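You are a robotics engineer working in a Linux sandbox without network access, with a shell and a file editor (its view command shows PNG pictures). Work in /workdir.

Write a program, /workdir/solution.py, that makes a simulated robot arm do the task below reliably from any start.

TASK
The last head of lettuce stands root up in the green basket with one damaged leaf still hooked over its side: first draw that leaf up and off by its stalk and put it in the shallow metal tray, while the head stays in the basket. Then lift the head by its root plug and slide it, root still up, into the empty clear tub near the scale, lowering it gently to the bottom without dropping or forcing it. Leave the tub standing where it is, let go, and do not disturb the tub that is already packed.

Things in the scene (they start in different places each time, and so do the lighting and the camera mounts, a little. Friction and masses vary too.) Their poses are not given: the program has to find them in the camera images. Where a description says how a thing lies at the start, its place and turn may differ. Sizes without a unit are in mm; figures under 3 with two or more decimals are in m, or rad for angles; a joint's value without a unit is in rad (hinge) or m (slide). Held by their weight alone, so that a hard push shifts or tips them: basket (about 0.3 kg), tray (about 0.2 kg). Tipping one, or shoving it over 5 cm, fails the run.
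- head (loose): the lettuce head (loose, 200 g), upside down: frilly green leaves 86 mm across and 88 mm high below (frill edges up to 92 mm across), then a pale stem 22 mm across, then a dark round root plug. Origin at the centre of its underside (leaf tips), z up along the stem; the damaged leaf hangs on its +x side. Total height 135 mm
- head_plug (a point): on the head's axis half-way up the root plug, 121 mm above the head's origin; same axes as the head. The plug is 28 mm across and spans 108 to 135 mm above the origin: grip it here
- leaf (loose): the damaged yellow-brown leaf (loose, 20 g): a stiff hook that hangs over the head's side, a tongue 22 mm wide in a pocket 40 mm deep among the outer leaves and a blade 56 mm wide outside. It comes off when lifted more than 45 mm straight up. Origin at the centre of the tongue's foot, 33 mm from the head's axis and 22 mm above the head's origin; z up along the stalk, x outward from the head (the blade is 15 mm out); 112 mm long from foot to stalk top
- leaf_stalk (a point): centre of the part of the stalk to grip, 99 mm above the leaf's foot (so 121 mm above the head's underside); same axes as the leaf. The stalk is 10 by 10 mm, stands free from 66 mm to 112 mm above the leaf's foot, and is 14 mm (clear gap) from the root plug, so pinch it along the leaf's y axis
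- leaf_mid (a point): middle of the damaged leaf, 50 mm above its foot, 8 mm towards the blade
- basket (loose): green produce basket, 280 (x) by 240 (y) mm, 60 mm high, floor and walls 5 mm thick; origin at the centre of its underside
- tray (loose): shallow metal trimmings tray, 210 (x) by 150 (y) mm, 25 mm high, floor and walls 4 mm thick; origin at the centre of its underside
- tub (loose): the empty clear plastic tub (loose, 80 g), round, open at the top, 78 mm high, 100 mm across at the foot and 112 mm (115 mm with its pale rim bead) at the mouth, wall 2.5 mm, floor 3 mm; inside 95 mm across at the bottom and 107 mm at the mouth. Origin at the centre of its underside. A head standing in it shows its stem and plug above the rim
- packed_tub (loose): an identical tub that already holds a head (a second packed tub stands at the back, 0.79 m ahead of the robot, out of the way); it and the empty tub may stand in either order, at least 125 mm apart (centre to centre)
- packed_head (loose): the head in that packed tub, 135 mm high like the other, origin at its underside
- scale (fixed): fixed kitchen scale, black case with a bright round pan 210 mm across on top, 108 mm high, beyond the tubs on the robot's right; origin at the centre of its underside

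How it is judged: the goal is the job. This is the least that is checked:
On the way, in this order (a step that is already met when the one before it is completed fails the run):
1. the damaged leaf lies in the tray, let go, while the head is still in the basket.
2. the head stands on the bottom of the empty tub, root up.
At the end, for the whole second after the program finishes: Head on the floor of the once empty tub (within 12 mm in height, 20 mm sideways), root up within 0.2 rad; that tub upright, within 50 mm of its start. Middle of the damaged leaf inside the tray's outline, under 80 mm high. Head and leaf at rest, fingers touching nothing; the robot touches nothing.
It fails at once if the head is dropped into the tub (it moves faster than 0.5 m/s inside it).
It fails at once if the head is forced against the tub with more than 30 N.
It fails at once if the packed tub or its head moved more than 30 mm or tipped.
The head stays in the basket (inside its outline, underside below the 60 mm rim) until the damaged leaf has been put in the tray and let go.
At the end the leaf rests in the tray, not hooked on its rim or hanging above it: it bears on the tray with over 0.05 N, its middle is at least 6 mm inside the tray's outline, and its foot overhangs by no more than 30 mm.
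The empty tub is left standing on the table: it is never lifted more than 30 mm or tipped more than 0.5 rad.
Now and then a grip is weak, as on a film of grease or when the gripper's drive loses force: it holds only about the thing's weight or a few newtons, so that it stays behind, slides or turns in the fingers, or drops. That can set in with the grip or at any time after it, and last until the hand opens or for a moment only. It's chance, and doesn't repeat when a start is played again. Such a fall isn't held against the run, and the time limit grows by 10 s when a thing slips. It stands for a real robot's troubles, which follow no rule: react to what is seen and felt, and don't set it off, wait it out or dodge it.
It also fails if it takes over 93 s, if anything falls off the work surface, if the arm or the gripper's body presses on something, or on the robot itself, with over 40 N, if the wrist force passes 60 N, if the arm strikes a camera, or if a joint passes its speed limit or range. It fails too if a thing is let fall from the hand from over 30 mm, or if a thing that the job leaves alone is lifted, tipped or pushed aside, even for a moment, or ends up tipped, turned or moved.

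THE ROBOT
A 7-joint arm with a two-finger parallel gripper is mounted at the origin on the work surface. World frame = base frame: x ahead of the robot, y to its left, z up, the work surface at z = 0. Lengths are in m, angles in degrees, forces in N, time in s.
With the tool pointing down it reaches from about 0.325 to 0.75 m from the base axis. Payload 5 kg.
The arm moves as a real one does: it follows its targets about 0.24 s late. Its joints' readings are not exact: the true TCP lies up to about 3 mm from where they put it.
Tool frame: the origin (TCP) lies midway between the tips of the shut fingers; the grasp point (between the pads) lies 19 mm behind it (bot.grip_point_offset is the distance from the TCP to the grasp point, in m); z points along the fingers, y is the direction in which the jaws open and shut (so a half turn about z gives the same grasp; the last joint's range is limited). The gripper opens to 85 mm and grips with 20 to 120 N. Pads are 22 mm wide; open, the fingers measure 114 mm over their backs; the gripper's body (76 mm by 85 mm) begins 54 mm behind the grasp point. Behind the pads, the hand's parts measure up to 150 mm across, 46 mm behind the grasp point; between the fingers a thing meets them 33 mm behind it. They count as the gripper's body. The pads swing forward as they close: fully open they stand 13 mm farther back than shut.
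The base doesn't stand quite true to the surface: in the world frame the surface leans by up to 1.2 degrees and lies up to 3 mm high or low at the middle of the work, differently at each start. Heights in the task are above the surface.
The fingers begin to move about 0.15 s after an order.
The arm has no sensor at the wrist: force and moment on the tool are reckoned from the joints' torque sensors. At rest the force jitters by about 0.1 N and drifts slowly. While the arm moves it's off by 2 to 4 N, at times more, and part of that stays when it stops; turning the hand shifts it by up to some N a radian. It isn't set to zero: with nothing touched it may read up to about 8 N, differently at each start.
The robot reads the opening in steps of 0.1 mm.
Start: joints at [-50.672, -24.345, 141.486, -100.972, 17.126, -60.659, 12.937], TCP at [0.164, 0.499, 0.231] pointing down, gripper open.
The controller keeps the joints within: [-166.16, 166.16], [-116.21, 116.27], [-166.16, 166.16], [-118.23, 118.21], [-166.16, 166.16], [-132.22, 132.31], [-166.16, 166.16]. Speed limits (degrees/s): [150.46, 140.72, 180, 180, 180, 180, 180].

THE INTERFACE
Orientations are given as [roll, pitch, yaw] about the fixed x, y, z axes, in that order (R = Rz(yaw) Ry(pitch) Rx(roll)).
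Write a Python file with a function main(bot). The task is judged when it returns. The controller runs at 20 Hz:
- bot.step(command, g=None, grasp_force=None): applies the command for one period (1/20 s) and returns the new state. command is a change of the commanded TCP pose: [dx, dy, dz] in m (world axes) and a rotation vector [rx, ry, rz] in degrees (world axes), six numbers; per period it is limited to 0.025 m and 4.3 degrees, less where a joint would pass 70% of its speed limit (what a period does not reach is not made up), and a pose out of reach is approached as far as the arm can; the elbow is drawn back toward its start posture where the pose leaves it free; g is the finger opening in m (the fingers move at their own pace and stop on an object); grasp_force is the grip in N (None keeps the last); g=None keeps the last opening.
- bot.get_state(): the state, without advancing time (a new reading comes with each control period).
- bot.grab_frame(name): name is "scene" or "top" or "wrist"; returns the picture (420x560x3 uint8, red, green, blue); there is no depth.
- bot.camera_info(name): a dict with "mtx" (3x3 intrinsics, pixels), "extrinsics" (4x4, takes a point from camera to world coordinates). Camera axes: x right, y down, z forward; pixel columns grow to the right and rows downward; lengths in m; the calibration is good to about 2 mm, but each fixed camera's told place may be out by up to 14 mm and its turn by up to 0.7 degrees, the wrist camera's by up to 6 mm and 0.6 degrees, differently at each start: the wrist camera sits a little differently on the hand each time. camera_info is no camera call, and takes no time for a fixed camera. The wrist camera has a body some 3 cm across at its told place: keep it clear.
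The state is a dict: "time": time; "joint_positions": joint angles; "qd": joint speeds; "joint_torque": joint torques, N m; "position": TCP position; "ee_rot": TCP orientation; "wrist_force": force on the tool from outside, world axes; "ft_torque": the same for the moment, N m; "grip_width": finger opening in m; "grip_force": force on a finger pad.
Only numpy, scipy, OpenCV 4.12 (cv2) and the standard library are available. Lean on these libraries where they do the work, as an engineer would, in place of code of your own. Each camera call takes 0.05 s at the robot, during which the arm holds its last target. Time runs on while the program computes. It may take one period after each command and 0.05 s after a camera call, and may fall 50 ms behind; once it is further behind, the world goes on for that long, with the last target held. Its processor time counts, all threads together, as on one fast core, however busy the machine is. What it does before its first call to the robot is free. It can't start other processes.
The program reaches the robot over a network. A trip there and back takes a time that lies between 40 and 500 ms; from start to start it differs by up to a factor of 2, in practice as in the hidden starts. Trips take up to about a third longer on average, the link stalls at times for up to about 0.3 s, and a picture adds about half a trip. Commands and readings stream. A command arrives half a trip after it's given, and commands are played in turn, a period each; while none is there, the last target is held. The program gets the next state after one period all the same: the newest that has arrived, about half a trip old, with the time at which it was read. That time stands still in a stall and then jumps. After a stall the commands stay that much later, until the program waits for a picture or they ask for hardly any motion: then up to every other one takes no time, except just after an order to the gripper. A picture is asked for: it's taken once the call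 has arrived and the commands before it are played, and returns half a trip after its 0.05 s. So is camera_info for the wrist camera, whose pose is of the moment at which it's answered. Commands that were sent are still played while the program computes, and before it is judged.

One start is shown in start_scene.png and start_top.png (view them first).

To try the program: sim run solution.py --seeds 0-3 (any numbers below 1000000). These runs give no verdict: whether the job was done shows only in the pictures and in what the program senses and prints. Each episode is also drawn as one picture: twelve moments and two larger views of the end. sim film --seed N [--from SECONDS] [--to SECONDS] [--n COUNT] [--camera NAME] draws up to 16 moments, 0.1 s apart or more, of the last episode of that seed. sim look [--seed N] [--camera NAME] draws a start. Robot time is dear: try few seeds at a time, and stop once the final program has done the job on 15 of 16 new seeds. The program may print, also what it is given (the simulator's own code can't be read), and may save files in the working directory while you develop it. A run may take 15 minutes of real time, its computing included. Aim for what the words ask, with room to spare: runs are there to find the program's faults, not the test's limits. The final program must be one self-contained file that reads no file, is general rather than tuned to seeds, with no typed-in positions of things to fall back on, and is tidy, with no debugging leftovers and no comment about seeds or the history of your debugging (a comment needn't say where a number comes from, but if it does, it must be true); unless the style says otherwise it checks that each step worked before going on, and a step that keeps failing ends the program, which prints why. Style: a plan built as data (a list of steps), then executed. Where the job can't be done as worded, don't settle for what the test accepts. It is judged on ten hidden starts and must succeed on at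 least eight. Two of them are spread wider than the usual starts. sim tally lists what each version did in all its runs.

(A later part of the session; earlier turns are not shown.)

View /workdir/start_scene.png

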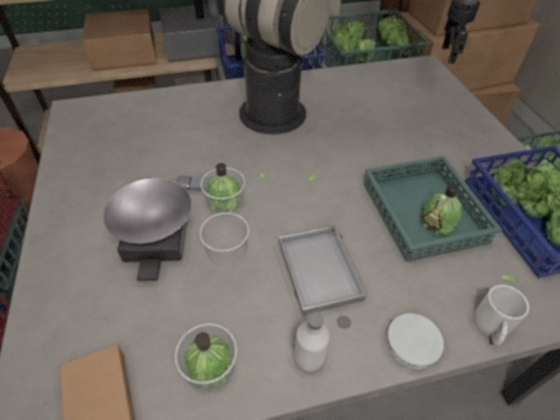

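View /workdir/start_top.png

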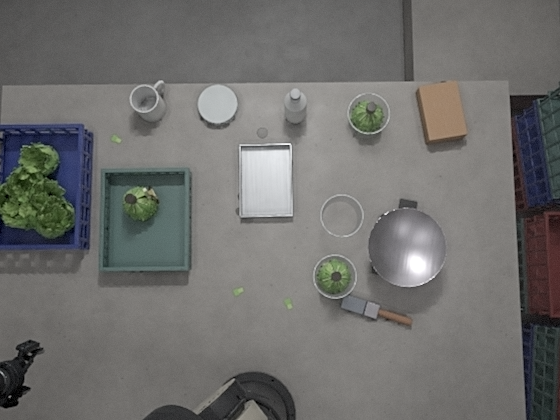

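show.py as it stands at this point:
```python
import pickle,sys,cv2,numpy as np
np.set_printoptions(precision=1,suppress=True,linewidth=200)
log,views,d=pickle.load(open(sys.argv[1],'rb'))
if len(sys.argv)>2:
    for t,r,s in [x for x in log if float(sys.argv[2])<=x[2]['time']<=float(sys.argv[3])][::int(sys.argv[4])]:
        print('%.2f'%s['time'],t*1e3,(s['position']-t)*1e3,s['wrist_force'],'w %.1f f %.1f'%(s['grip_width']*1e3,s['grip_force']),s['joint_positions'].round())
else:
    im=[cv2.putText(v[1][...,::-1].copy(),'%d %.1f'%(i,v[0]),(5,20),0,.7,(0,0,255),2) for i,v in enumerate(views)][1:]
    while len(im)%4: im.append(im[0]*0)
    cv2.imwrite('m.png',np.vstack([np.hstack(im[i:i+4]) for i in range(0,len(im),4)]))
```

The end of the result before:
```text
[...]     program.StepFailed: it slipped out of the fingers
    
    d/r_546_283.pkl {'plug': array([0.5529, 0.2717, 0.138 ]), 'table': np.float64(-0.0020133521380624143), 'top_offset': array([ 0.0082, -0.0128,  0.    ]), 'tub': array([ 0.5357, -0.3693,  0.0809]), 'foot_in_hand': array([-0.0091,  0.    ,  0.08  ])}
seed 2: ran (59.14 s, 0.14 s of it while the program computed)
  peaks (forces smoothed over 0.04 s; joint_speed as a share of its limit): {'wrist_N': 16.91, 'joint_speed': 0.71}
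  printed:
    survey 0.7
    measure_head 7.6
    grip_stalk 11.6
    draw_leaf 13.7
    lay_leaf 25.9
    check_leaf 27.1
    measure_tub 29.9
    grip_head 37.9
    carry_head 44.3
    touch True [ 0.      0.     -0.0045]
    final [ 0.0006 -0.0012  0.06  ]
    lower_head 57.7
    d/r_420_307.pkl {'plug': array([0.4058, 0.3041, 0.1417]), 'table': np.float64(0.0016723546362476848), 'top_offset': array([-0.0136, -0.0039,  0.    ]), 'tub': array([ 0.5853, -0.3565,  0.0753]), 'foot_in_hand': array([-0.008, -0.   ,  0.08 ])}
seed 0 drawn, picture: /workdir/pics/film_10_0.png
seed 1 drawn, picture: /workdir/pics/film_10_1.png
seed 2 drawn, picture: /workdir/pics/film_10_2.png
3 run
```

```bash
cd /workdir; python3 show.py d/r_649_98.pkl 44 54 4 | cut -c1-90; python3 show.py d/r_420_307.pkl 52 56 2 | cut -c1-90;  python3 show.py d/r_420_307.pkl 30 45 8; python3 show.py d/r_546_283.pkl 37 42 3; python3 show.py d/r_649_98.pkl
```

View /workdir/m.png

View /workdir/pics/film_10_1.png

```text
44.00 [ 592.2 -360.9  120.2] [ 0.1  0.1 15. ] [ -1.1 -11.4  -3.2] w 27.3 f 21.5 [-159.  -5
44.20 [ 592.2 -360.9  120.2] [-0.   0.1  7.2] [-0.9 -9.9 -3.6] w 27.3 f 21.5 [-159.  -59. 
44.41 [ 592.2 -360.9  120.2] [-0.1  0.1  1.6] [ -1.5 -10.8  -4.1] w 27.3 f 21.5 [-159.  -5
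44.62 [ 592.2 -360.9  120.2] [0.  0.  0.4] [ -1.2 -10.3  -3.6] w 27.3 f 21.5 [-159.  -59. 
44.81 [ 592.2 -360.9  120. ] [0.1 0.1 0.5] [ -1.4 -10.4  -3.5] w 27.3 f 21.5 [-159.  -59. 
45.01 [ 592.2 -360.9  119.6] [0.1 0.1 0.9] [ -1.3 -10.5  -3.7] w 27.3 f 21.5 [-159.  -59. 
45.18 [ 592.2 -360.9  119.2] [0.2 0.2 1.2] [ -1.1 -10.6  -3.9] w 27.3 f 21.5 [-159.  -59. 
45.41 [ 592.2 -360.9  118.8] [0.1 0.1 1.1] [ -1.6 -10.7  -3.6] w 27.3 f 21.5 [-159.  -59. 
45.56 [ 592.2 -360.9  118.4] [-0.   0.   1.1] [ -1.4 -10.9  -3.7] w 27.3 f 21.5 [-159.  -5
45.81 [ 592.2 -360.9  118. ] [0.  0.1 1.1] [ -1.5 -10.6  -3.7] w 27.3 f 21.5 [-159.  -59. 
45.99 [ 592.2 -360.9  117.6] [0.1 0.1 1.1] [ -1.6 -10.   -3.9] w 27.3 f 21.5 [-159.  -59. 
46.21 [ 592.2 -360.9  117.2] [0.1 0.1 1. ] [ -1.2 -10.5  -3.5] w 27.3 f 21.5 [-159.  -59. 
46.40 [ 592.2 -360.9  116.8] [0.  0.  1.1] [ -1.5 -10.5  -3.6] w 27.3 f 21.5 [-159.  -59. 
46.62 [ 592.2 -360.9  116.4] [0. 0. 1.] [ -1.3 -10.9  -3.6] w 27.3 f 21.5 [-159.  -59.  14
46.78 [ 592.2 -360.9  116. ] [0.  0.1 1.1] [ -0.9 -10.6  -3.6] w 27.3 f 21.5 [-159.  -59. 
47.01 [ 592.2 -360.9  115.6] [0.1 0.1 1. ] [ -1.  -10.4  -3.7] w 27.3 f 21.5 [-159.  -59. 
47.18 [ 592.2 -360.9  115.2] [0.1 0.1 1.1] [-1.1 -9.6 -3.3] w 27.3 f 21.5 [-159.  -59.  14
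47.42 [ 592.2 -360.9  114.8] [0. 0. 1.] [ -1.  -10.   -3.1] w 27.3 f 21.5 [-159.  -59.  14
47.62 [ 592.2 -360.9  114.4] [0. 0. 1.] [ -1.  -10.5  -3.5] w 27.3 f 21.5 [-159.  -59.  14
47.81 [ 592.2 -360.9  114. ] [0.  0.1 1.1] [ -1.1 -10.9  -3.3] w 27.3 f 21.5 [-159.  -60. 
48.01 [ 592.2 -360.9  113.6] [0.1 0.1 1.1] [ -0.5 -10.4  -3.5] w 27.3 f 21.5 [-159.  -60. 
48.20 [ 592.2 -360.9  113.2] [0.1 0.1 1.1] [ -1.1 -10.5  -3. ] w 27.3 f 21.5 [-160.  -60. 
48.41 [ 592.2 -360.9  112.8] [0. 0. 1.] [ -0.9 -10.4  -3.5] w 27.3 f 21.5 [-160.  -60.  14
48.58 [ 592.2 -360.9  112.4] [0.  0.1 1.1] [ -0.8 -10.6  -3. ] w 27.3 f 21.5 [-160.  -60. 
48.79 [ 592.2 -360.9  112. ] [0.1 0.1 1.1] [ -0.6 -10.2  -3.3] w 27.3 f 21.5 [-160.  -60. 
49.01 [ 592.2 -360.9  111.6] [0.1 0.1 1. ] [-0.6 -9.6 -2.8] w 27.3 f 21.5 [-160.  -60.  14
49.21 [ 592.2 -360.9  111.2] [0. 0. 1.] [ -1.1 -10.   -2.5] w 27.3 f 21.5 [-160.  -60.  14
49.39 [ 592.2 -360.9  110.8] [0.  0.  1.1] [-0.7 -9.8 -2.9] w 27.3 f 21.5 [-160.  -60.  14
49.62 [ 592.2 -360.9  110.4] [0.  0.1 1. ] [ -0.7 -10.3  -3.6] w 27.3 f 21.5 [-160.  -60. 
49.77 [ 592.2 -360.9  110. ] [0.1 0.1 1.1] [ -1.  -10.5  -3.1] w 27.3 f 21.5 [-160.  -60. 
49.98 [ 592.2 -360.9  109.6] [0.  0.  1.1] [ -0.8 -10.6  -3. ] w 27.3 f 21.5 [-160.  -60. 
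50.20 [ 592.2 -360.9  109.2] [0.  0.  1.1] [ -0.4 -10.4  -3.5] w 27.3 f 21.5 [-160.  -60. 
50.42 [ 592.2 -360.9  108.8] [0.1 0.1 1.1] [ -0.3 -10.3  -3.7] w 27.3 f 21.5 [-160.  -60. 
50.58 [ 592.2 -360.9  108.4] [0.1 0.1 1.1] [ -0.4 -10.2  -3.8] w 27.3 f 21.5 [-160.  -60. 
50.73 [ 592.2 -360.9  108. ] [0.1 0.1 1.2] [ -0.7 -10.5  -3.6] w 27.3 f 21.5 [-160.  -60. 
51.02 [ 592.2 -360.9  107.6] [-0.  0.  1.] [ -0.8 -10.7  -3.8] w 27.3 f 21.5 [-160.  -60. 
51.17 [ 592.2 -360.9  107.2] [0.  0.1 1.2] [ -1.4 -10.7  -4.1] w 27.3 f 21.5 [-160.  -60. 
51.40 [ 592.2 -360.9  106.8] [0.1 0.1 1.1] [ -1.1 -10.4  -4.1] w 27.3 f 21.5 [-160.  -60. 
51.61 [ 592.2 -360.9  106.4] [0.1 0.1 1. ] [ -0.3 -10.1  -3.4] w 27.3 f 21.5 [-160.  -60. 
51.79 [ 592.2 -360.9  106. ] [0.  0.  1.1] [ -0.1 -10.7  -3.8] w 27.3 f 21.5 [-160.  -60. 
52.02 [ 592.2 -360.9  105.6] [0.  0.  1.1] [ -0.8 -11.1  -0.4] w 27.3 f 21.8 [-160.  -60. 
52.21 [ 592.2 -360.9  106.6] [ 0.2 -0.1 -0.1] [ -0.7 -10.8   5. ] w 27.3 f 22.3 [-160.  -6
52.41 [ 592.2 -360.9  106.6] [ 0.3 -0.1 -0.1] [ -0.3 -10.8   9.8] w 27.3 f 22.7 [-160.  -6
52.61 [ 592.2 -360.9  106.6] [ 0.3 -0.1 -0.2] [ -0.3 -11.    9.5] w 27.3 f 22.7 [-160.  -6
53.18 [ 592.2 -360.9  106.6] [ 0.3 -0.1 -0.1] [ -0.3 -10.5   9.5] w 27.3 f 22.7 [-160.  -6
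53.35 [ 592.2 -360.9  106.6] [ 0.3 -0.1 -0.2] [ -1.  -10.7  -2.4] w 32.0 f 0.0 [-160.  -60
53.56 [ 592.2 -360.9  107.3] [ 0.1 -0.1 -0.9] [ -1.  -11.   -2.3] w 59.8 f 0.0 [-160.  -60
53.73 [ 592.2 -360.9  122.9] [ -0.   -0.  -16.4] [ -1.1 -11.5  -2.7] w 60.0 f 0.0 [-160.  
53.98 [ 592.2 -360.9  150.5] [ -0.8   0.3 -43.1] [ -0.7 -11.4  -2.5] w 60.0 f 0.0 [-160.  
52.04 [ 583.  -363.2  104. ] [0.9 0.7 0.9] [-2.4  1.6 -5.2] w 27.3 f 20.9 [-159.  -61.  14
52.15 [ 583.  -363.2  103.8] [0.9 0.7 0.9] [-1.9  1.7 -5.1] w 27.3 f 20.9 [-159.  -61.  14
52.21 [ 583.  -363.2  103.6] [0.9 0.8 1. ] [-2.4  1.7 -5.3] w 27.3 f 20.9 [-159.  -61.  14
52.29 [ 583.  -363.2  103.4] [1.  0.8 1. ] [-2.2  1.9 -5.5] w 27.3 f 20.9 [-159.  -61.  14
52.44 [ 583.  -363.2  103.2] [1.  0.8 1. ] [-2.3  1.8 -5.3] w 27.3 f 20.9 [-159.  -61.  14
52.49 [ 583.  -363.2  103. ] [1.  0.8 1.1] [-2.4  1.2 -5.2] w 27.3 f 20.9 [-159.  -61.  14
52.58 [ 583.  -363.2  102.8] [0.9 0.7 1.1] [-2.6  1.6 -5.8] w 27.3 f 20.9 [-159.  -61.  14
52.75 [ 583.  -363.2  102.6] [0.9 0.7 1. ] [-2.6  1.  -5.5] w 27.3 f 20.9 [-159.  -61.  14
52.83 [ 583.  -363.2  102.4] [0.9 0.7 1. ] [-2.8  1.  -5.8] w 27.3 f 20.9 [-159.  -61.  14
52.92 [ 583.  -363.2  102.2] [0.9 0.7 1. ] [-3.   0.8 -5.9] w 27.3 f 20.9 [-159.  -61.  14
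53.00 [ 583.  -363.2  102. ] [0.9 0.8 1.1] [-3.   0.4 -5.3] w 27.3 f 20.9 [-159.  -61.  14
53.09 [ 583.  -363.2  101.8] [0.9 0.8 1.1] [-3.1  0.7 -5.7] w 27.3 f 20.9 [-159.  -61.  14
53.23 [ 583.  -363.2  101.6] [1.  0.8 1. ] [-3.1  0.8 -5.8] w 27.3 f 20.9 [-159.  -61.  14
53.34 [ 583.  -363.2  101.4] [0.9 0.8 0.9] [-3.6  1.4 -5.8] w 27.3 f 20.9 [-159.  -61.  14
53.43 [ 583.  -363.2  101.2] [0.9 0.7 0.9] [-3.   1.1 -6.7] w 27.3 f 20.9 [-159.  -61.  14
53.55 [ 583.  -363.2  101. ] [0.9 0.7 0.9] [-2.9  1.3 -7.1] w 27.3 f 20.9 [-159.  -61.  14
53.63 [ 583.  -363.2  100.8] [0.9 0.7 1. ] [-3.4  1.6 -6.7] w 27.3 f 20.9 [-159.  -61.  14
53.75 [ 583.  -363.2  100.6] [1.  0.8 0.9] [-3.2  1.3 -5.9] w 27.3 f 20.9 [-159.  -61.  14
53.85 [ 583.  -363.2  100.4] [0.9 0.8 0.9] [-3.1  1.5 -6.1] w 27.3 f 20.9 [-159.  -61.  14
53.92 [ 583.  -363.2  100.2] [1.  0.8 0.9] [-3.   1.1 -3.9] w 27.3 f 21.0 [-159.  -61.  14
54.01 [ 583.  -363.2  100.6] [1.  0.7 0.5] [-2.8  0.5  0.9] w 27.3 f 21.4 [-159.  -61.  14
54.15 [ 583.  -363.2  101.1] [ 1.   0.5 -0.1] [-3.7  0.1  2.5] w 27.3 f 21.5 [-159.  -61. 
54.23 [ 583.  -363.2  101.1] [ 1.1  0.5 -0.1] [-3.6 -0.2  6.1] w 27.3 f 21.8 [-159.  -61. 
54.29 [ 583.  -363.2  101.1] [ 1.1  0.4 -0.2] [-3.8 -0.5 10.3] w 27.3 f 22.1 [-159.  -61. 
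54.42 [ 583.  -363.2  101.1] [ 1.1  0.3 -0.2] [-3.5 -0.9 13.4] w 27.3 f 22.3 [-159.  -61. 
54.55 [ 583.  -363.2  101.1] [ 1.1  0.3 -0.2] [-3.5 -0.9 13.4] w 27.3 f 22.3 [-159.  -61. 
55.10 [ 583.  -363.2  101.1] [ 1.1  0.3 -0.2] [-3.6 -0.9 13.3] w 27.3 f 22.3 [-159.  -61. 
55.20 [ 583.  -363.2  101.1] [ 1.1  0.3 -0.2] [-3.6 -1.  13.5] w 27.3 f 22.3 [-159.  -61. 
55.30 [ 583.  -363.2  101.1] [ 1.1  0.3 -0.2] [-3.8 -0.8 13.3] w 27.3 f 22.3 [-159.  -61. 
55.40 [ 583.  -363.2  101.1] [ 1.1  0.3 -0.2] [-3.7 -1.  13.5] w 27.3 f 22.3 [-159.  -61. 
55.45 [ 583.  -363.2  101.1] [ 1.1  0.3 -0.2] [-3.6 -1.  13.4] w 27.3 f 22.3 [-159.  -61. 
55.55 [ 583.  -363.2  101.1] [ 1.   0.4 -0.3] [-2.9  0.6 -3.2] w 40.6 f 0.0 [-159.  -61.  
55.67 [ 583.  -363.2  101.1] [ 1.   0.4 -0.3] [-2.9  0.9 -3.5] w 58.8 f 0.0 [-159.  -61.  
55.80 [ 583.  -363.2  103.8] [ 1.   0.4 -3. ] [-2.6  1.  -3.4] w 60.0 f 0.0 [-159.  -61.  
55.86 [ 583.  -363.2  111.4] [  0.9   0.5 -10.6] [-2.5  0.7 -2.5] w 60.0 f 0.0 [-159.  -61
55.86 [ 583.  -363.2  123. ] [  0.9   0.5 -22.2] [-2.5  0.7 -2.5] w 60.0 f 0.0 [-159.  -61
30.02 [ 585.1 -353.8  180. ] [ 2.5 -3.8 -0.4] [-4.2 -0.2 -3.7] w 85.0 f 0.0 [-155.  -68.  118.  -69.   36.  -69.   83.]
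30.42 [ 568.7 -293.3  180. ] [ 17.3 -64.8  -0.5] [-3.   0.7 -3.5] w 85.0 f 0.0 [-155.  -68.  119.  -70.   35.  -69.   83.]
30.63 [ 536.9 -176.3  180. ] [  45.5 -172.3   -0.8] [-2.7 -0.7 -3.9] w 85.0 f 0.0 [-153.  -67.  119.  -72.   35.  -68.   82.]
31.19 [496.5 -27.6 180. ] [  68.9 -236.5    1.6] [-2.6  0.3 -3.4] w 85.0 f 0.0 [-140.  -60.  120.  -87.   32.  -61.   81.]
31.62 [456.2 121.  180. ] [  75.9 -270.8   -0.1] [-3.   0.3 -3.3] w 85.0 f 0.0 [-122.  -53.  119. -102.   31.  -54.   81.]
32.01 [424.4 238.1 180. ] [  68.7 -240.2    0. ] [-3.8  0.3 -3.8] w 85.0 f 0.0 [ -99.  -50.  116. -112.   33.  -52.   83.]
32.41 [408.  298.6 180. ] [  45.3 -156.9   -0.2] [-4.2 -1.5 -4.1] w 85.0 f 0.0 [ -80.  -53.  114. -113.   35.  -54.   87.]
32.79 [406.6 303.6 180. ] [ 17.5 -57.1  -0.2] [-2.3 -0.2 -4.3] w 85.0 f 0.0 [ -71.  -56.  115. -108.   35.  -58.   91.]
33.22 [406.6 303.6 180. ] [ 2.6 -4.4 -0.3] [-3.4 -1.5 -3.7] w 85.0 f 0.0 [ -67.  -56.  117. -104.   33.  -60.   95.]
34.30 [409.  299.6 166.5] [-1.6  5.2 13.5] [-2.5 -1.4 -4.4] w 85.0 f 0.0 [ -67.  -52.  121. -104.   28.  -58.  100.]
34.69 [409.8 298.2 162.1] [-1.3  5.2 12.6] [-3.1 -0.4 -3.6] w 57.3 f 0.0 [ -67.  -52.  122. -105.   28.  -57.  101.]
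35.12 [409.8 298.2 154.7] [1.1 0.5 7.5] [-3.7 -0.5 -4.1] w 55.0 f 0.0 [ -68.  -52.  124. -106.   27.  -55.  102.]
35.51 [409.8 298.2 119.4] [ 0.9  1.2 41.6] [-3.  -0.7 -3.5] w 55.0 f 0.0 [ -69.  -51.  125. -106.   26.  -55.  103.]
35.92 [409.8 298.2 112.1] [ 1.1  0.5 20.8] [-2.7 -0.9 -3.6] w 55.0 f 0.0 [ -70.  -53.  128. -107.   27.  -51.  104.]
36.32 [409.8 298.2 112.1] [1.1 0.4 1. ] [-3.2 -0.4 -3.4] w 55.0 f 0.0 [ -71.  -54.  131. -108.   28.  -49.  104.]
36.73 [409.8 298.2 112.1] [ 0.8  0.9 -0. ] [-3.5 -1.1 -3. ] w 55.0 f 0.0 [ -71.  -54.  131. -108.   27.  -48.  105.]
37.08 [409.8 298.2 112.1] [ 0.9  0.7 -0.1] [-3.9 -1.1  0.4] w 27.3 f 21.5 [ -71.  -54.  132. -108.   27.  -48.  105.]
38.12 [409.8 298.2 120.4] [ 0.9  0.7 -8.5] [-4.  -1.1  2.1] w 27.3 f 21.4 [ -71.  -53.  132. -108.   26.  -48.  106.]
38.53 [409.8 298.2 171.1] [  1.   -1.  -55.4] [-3.5 -0.3 -7.5] w 27.3 f 20.9 [ -71.  -53.  132. -108.   26.  -48.  106.]
38.92 [409.8 298.2 208.1] [  0.8   1.6 -49.7] [-2.8 -0.8 -7.6] w 27.3 f 20.9 [ -69.  -49.  128. -107.   23.  -54.  106.]
39.32 [415.7 278.1 208.6] [-5.  21.6 -8.2] [-3.9 -1.2 -6.7] w 27.3 f 20.9 [ -67.  -45.  125. -105.   19.  -59.  107.]
39.68 [435.5 210.1 208.6] [-23.1  81.1  -0.7] [-3.6  0.2 -5.8] w 27.3 f 20.9 [ -67.  -44.  124. -106.   18.  -60.  108.]
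40.12 [465.2 108.4 208.6] [-35.2 125.7   0. ] [-4.1 -0.2 -5.6] w 27.3 f 20.9 [ -71.  -41.  123. -110.   18.  -58.  108.]
40.48 [498.4  -5.4 208.6] [-45.6 162.    0.1] [-5.1 -0.3 -6.4] w 27.3 f 20.9 [ -78.  -39.  122. -112.   18.  -56.  106.]
40.92 [ 528.1 -107.1  208.6] [-41.3 148.5   0.3] [-2.4  1.4 -6.2] w 27.3 f 20.9 [ -94.  -39.  122. -112.   17.  -55.  104.]
41.33 [ 548.  -175.   208.6] [-29.9 106.7   0.5] [-3.8  0.6 -6.1] w 27.3 f 20.9 [-111.  -41.  126. -105.   17.  -57.  103.]
41.73 [ 554.1 -196.5  208.6] [-13.   43.3   0.4] [-4.   0.3 -5.8] w 27.3 f 20.9 [-126.  -45.  130.  -97.   15.  -61.  104.]
42.10 [ 568.4 -279.2  208.6] [-16.5  87.   -0.1] [-3.9  1.1 -5.6] w 27.3 f 20.9 [-133.  -47.  132.  -92.   14.  -63.  105.]
42.51 [ 582.8 -361.9  208.6] [-18.4 133.6   1.2] [-3.6  2.3 -4.9] w 27.3 f 20.9 [-139.  -47.  135.  -88.   12.  -64.  104.]
42.91 [ 583.  -363.2  208.6] [-3.9 29.2  0.3] [-3.2  1.  -5.3] w 27.3 f 20.9 [-154.  -52.  139.  -76.   11.  -67.  100.]
43.29 [ 583.  -363.2  208.6] [1.5 3.1 0.3] [-3.9  0.3 -6.3] w 27.3 f 20.9 [-158.  -53.  140.  -72.   11.  -68.   98.]
43.72 [ 583.  -363.2  208.6] [1.3 1.4 0.2] [-2.9  1.3 -5.4] w 27.3 f 20.9 [-158.  -53.  140.  -72.   11.  -68.   98.]
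44.65 [ 583.  -363.2  204.6] [0.9 0.7 3.9] [-2.7  1.  -5.4] w 27.3 f 20.9 [-158.  -54.  140.  -72.   11.  -68.   98.]
37.53 [556.7 265.7 108.9] [-0.   0.3 -0.2] [-9.7  2.1 12.8] w 27.3 f 20.8 [-97. -52. 147. -92.   8. -52. 111.]
37.67 [556.7 265.7 116.1] [-0.   0.3 -7.4] [-9.6  2.3 12.7] w 27.3 f 20.8 [-97. -52. 147. -92.   8. -52. 111.]
37.87 [556.7 265.7 130.8] [ -0.    0.3 -22.1] [-9.9  2.1 12.5] w 27.3 f 20.8 [-97. -52. 147. -92.   8. -52. 111.]
37.99 [556.7 265.7 150.6] [ -0.    0.3 -41.9] [-9.4  2.2 12.7] w 27.3 f 20.8 [-97. -52. 147. -92.   8. -52. 111.]
38.17 [556.7 265.7 172.1] [ -0.8  -0.7 -62.1] [-7.1  2.7 -5.2] w 27.3 f 19.9 [-97. -52. 147. -92.   8. -52. 111.]
38.28 [556.7 265.7 191.9] [ -0.5  -1.8 -75. ] [-6.1  1.4 -5.4] w 27.3 f 19.9 [-96. -52. 146. -91.   8. -53. 111.]
38.43 [556.7 265.7 206.6] [  0.1  -0.5 -73.6] [-7.8  0.9 -5.6] w 27.3 f 19.9 [-96. -50. 145. -91.   7. -55. 111.]
38.57 [556.7 265.7 213.8] [  0.1   0.9 -63.1] [-7.4  2.3 -5.1] w 27.3 f 19.9 [-96. -49. 145. -90.   7. -57. 110.]
38.77 [556.4 263.9 214.3] [  0.5   2.8 -36.3] [-7.5  2.4 -4.8] w 27.3 f 19.9 [-95. -47. 143. -89.   6. -60. 110.]
38.92 [554.7 254.8 214.3] [  2.3  11.8 -18.8] [-7.1  1.7 -4.7] w 27.3 f 19.9 [-95. -45. 143. -88.   6. -62. 109.]
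38.92 [551.5 238.2 214.3] [  5.5  28.4 -18.8] [-7.1  1.7 -4.7] w 27.3 f 19.9 [-95. -45. 143. -88.   6. -62. 109.]
39.17 [547.  214.6 214.3] [ 9.9 51.5 -3.1] [-7.8  3.1 -4.6] w 27.0 f 19.8 [-95. -44. 142. -87.   6. -64. 109.]
```

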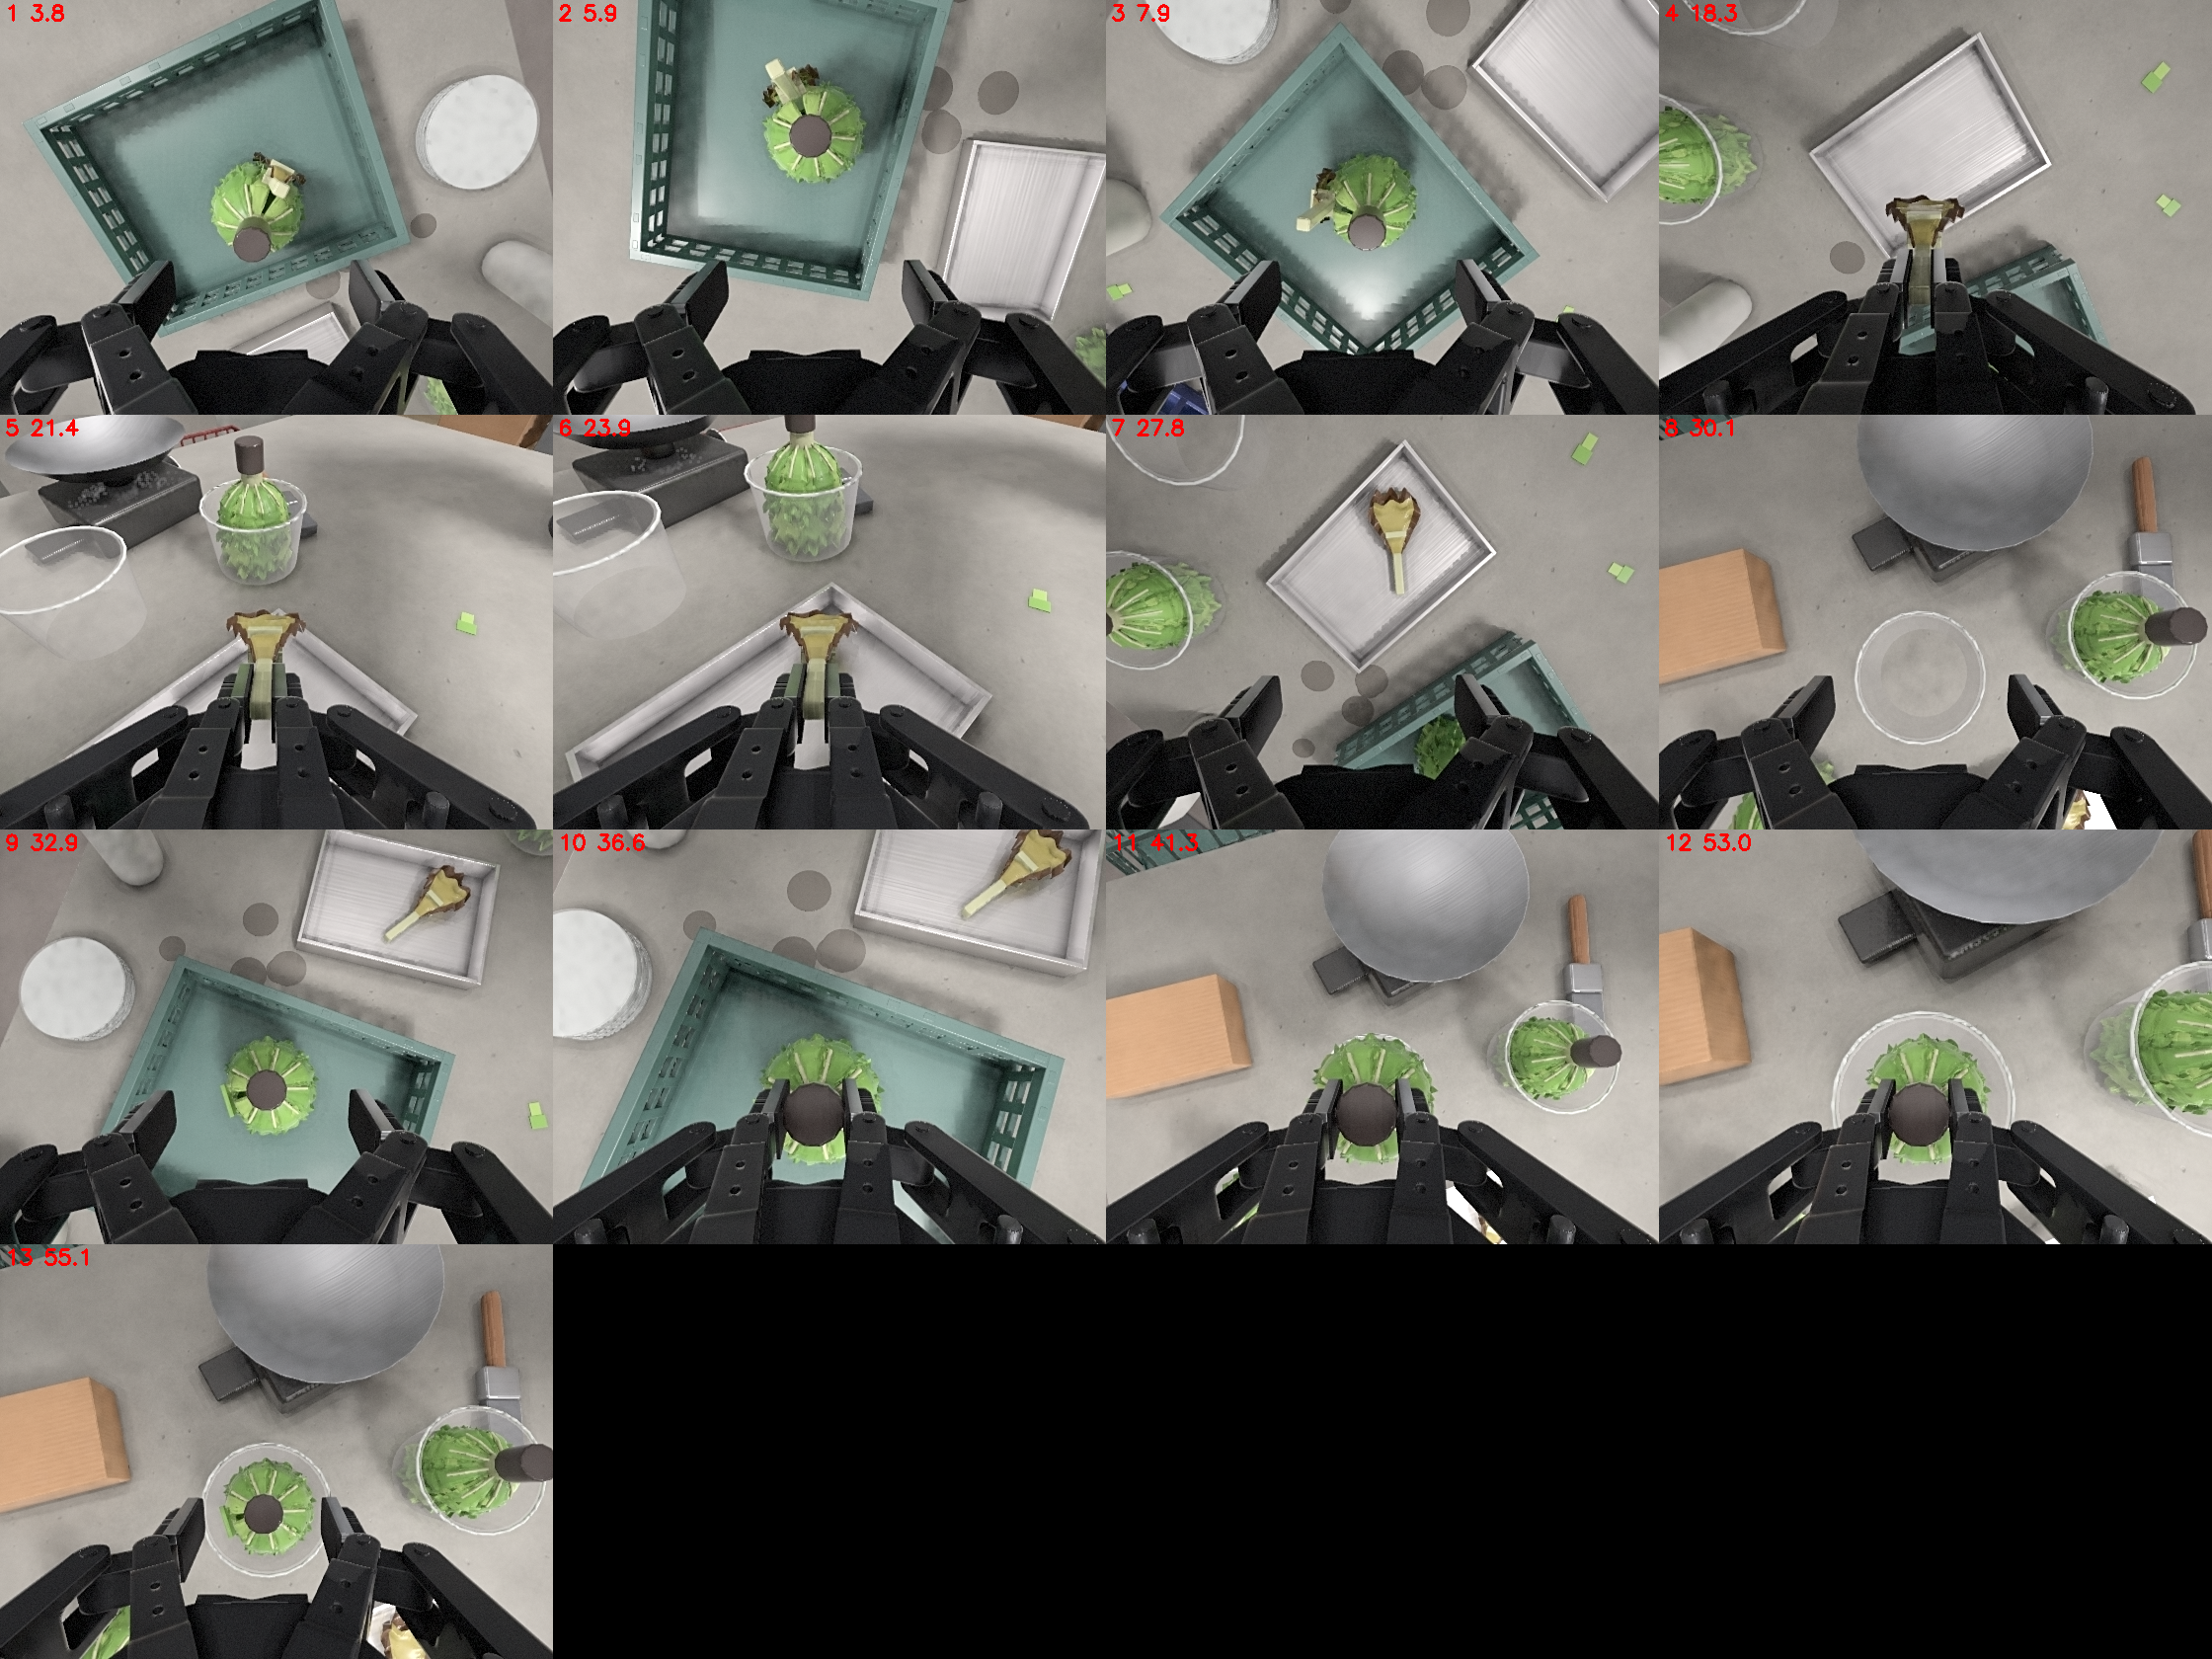

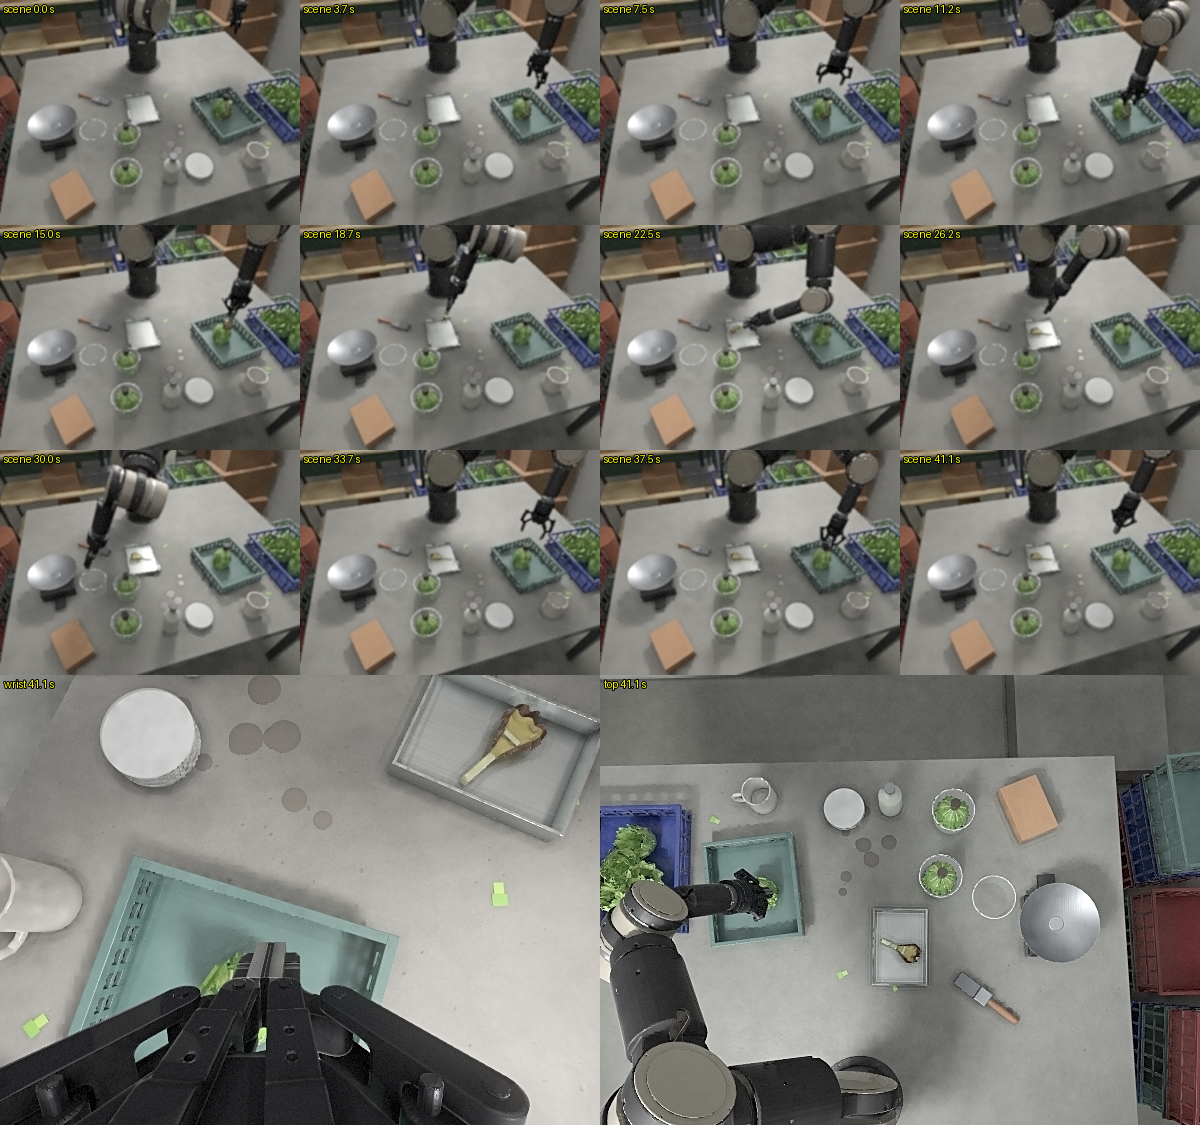

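```bash
cd /workdir; cat > inj.py <<'E'
def main(bot):
    job=Job(bot); arm=job.arm
    job.survey(); job.measure_head(); job.grip_stalk(); job.draw_leaf()
    k=int(job.head_from_top[0]*1e4)
    rng=np.random.default_rng(k)
    def drop_at(goal,rot,f,speed):
        t0=arm.tick; start=arm.target; done=[]
        def tick(position=None,rotation=None,**g):
            if not done and gap(position,start)>f*gap(goal,start): done.append(position); arm.least_width=None; g=dict(g=.085)
            t0(position,rotation,**g)
        arm.tick=tick; arm.glide(goal,rot,speed=speed); del arm.tick
        return done[0]
    def views(p):
        for turn, back in ((55, 0.0), (0, 0.065), (-55, 0.0)):
            yaw = bearing(p) + np.radians(turn)
            arm.look_from(at_height(p, 0.21) - back * heading(yaw), hand_rotation(yaw))
    p=drop_at(at_height(job.tray,.19),hand_rotation(-2.),rng.uniform(0,.5),.4); views(p)
    job.grip_head(); arm.glide(at_height(arm.target,.212),speed=.15)
    p=drop_at(at_height(job.tub,.212),job.rot(job.tub),rng.uniform(.2,.75),.3); views(p)
E
cat solution.py inj.py harness.py > probe.py; sim run probe.py --seeds 3-7 | grep -v '^ *File\|\^\|drawn'; python3 - <<'E'
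import pickle,glob,os,cv2,numpy as np
fs=sorted(glob.glob('d/r_*'),key=os.path.getmtime)[-5:]; print(fs)
rows=[]
for f in fs:
    v=pickle.load(open(f,'rb'))[1]
    if len(v)==12: rows.append(np.hstack([v[i][1][:330,100:460,::-1] for i in (4,5,6,9,10,11)])); os.rename(f,f.replace('r_','drop_'))
cv2.imwrite('m.png',np.vstack(rows))
E
```

View /workdir/m.png

```text
seed 3: ran (15.03 s, 0.09 s of it while the program computed)
  peaks (forces smoothed over 0.04 s; joint_speed as a share of its limit): {'wrist_N': 1.25, 'joint_speed': 0.63}
  printed:
    Traceback (most recent call last):
    program.StepFailed: the arm cannot reach [0.304 0.244 0.19 ]
    
    d/r_360_264.pkl {'plug': array([0.3606, 0.2645, 0.14  ]), 'table': None, 'top_offset': None, 'tub': array([ 0.5475, -0.34  ,  0.078 ]), 'foot_in_hand': None}
seed 4: ran (45.39 s, 0.09 s of it while the program computed)
  peaks (forces smoothed over 0.04 s; joint_speed as a share of its limit): {'wrist_N': 3.25, 'joint_speed': 0.39}
  printed:
    d/r_549_288.pkl {'plug': array([0.5569, 0.2937, 0.133 ]), 'table': np.float64(-0.007045229557559231), 'top_offset': array([0.0083, 0.0084, 0.    ]), 'tub': array([ 0.5308, -0.3341,  0.078 ]), 'foot_in_hand': array([-0.0094, -0.    ,  0.08  ])}
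seed 5: ran (44.0 s, 0.09 s of it while the program computed)
  peaks (forces smoothed over 0.04 s; joint_speed as a share of its limit): {'wrist_N': 3.23, 'joint_speed': 0.4}
  printed:
    d/r_594_212.pkl {'plug': array([0.5919, 0.2163, 0.1385]), 'table': np.float64(-0.0014526072931233215), 'top_offset': array([-0.0013,  0.0052,  0.    ]), 'tub': array([ 0.5912, -0.2373,  0.078 ]), 'foot_in_hand': array([-0.0092, -0.    ,  0.08  ])}
seed 6: ran (40.49 s, 0.09 s of it while the program computed)
  peaks (forces smoothed over 0.04 s; joint_speed as a share of its limit): {'wrist_N': 4.17, 'joint_speed': 0.43}
  printed:
    d/r_566_123.pkl {'plug': array([0.5708, 0.134 , 0.1414]), 'table': np.float64(0.0013933631688595226), 'top_offset': array([0.0069, 0.0108, 0.    ]), 'tub': array([ 0.7094, -0.1417,  0.078 ]), 'foot_in_hand': array([-0.0096, -0.    ,  0.08  ])}
seed 7: ran (47.17 s, 0.08 s of it while the program computed)
  peaks (forces smoothed over 0.04 s; joint_speed as a share of its limit): {'wrist_N': 3.23, 'joint_speed': 0.45}
  printed:
    Traceback (most recent call last):
    program.StepFailed: the arm cannot reach [ 0.411 -0.037  0.21 ]
    
    d/r_543_185.pkl {'plug': array([0.542 , 0.1802, 0.1437]), 'table': np.float64(0.0037025276610201706), 'top_offset': array([-0.0001, -0.0034,  0.    ]), 'tub': array([ 0.3924, -0.3009,  0.078 ]), 'foot_in_hand': array([-0.01, -0.  ,  0.08])}
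5 run
['d/r_360_264.pkl', 'd/r_566_123.pkl', 'd/r_549_288.pkl', 'd/r_594_212.pkl', 'd/r_543_185.pkl']
```

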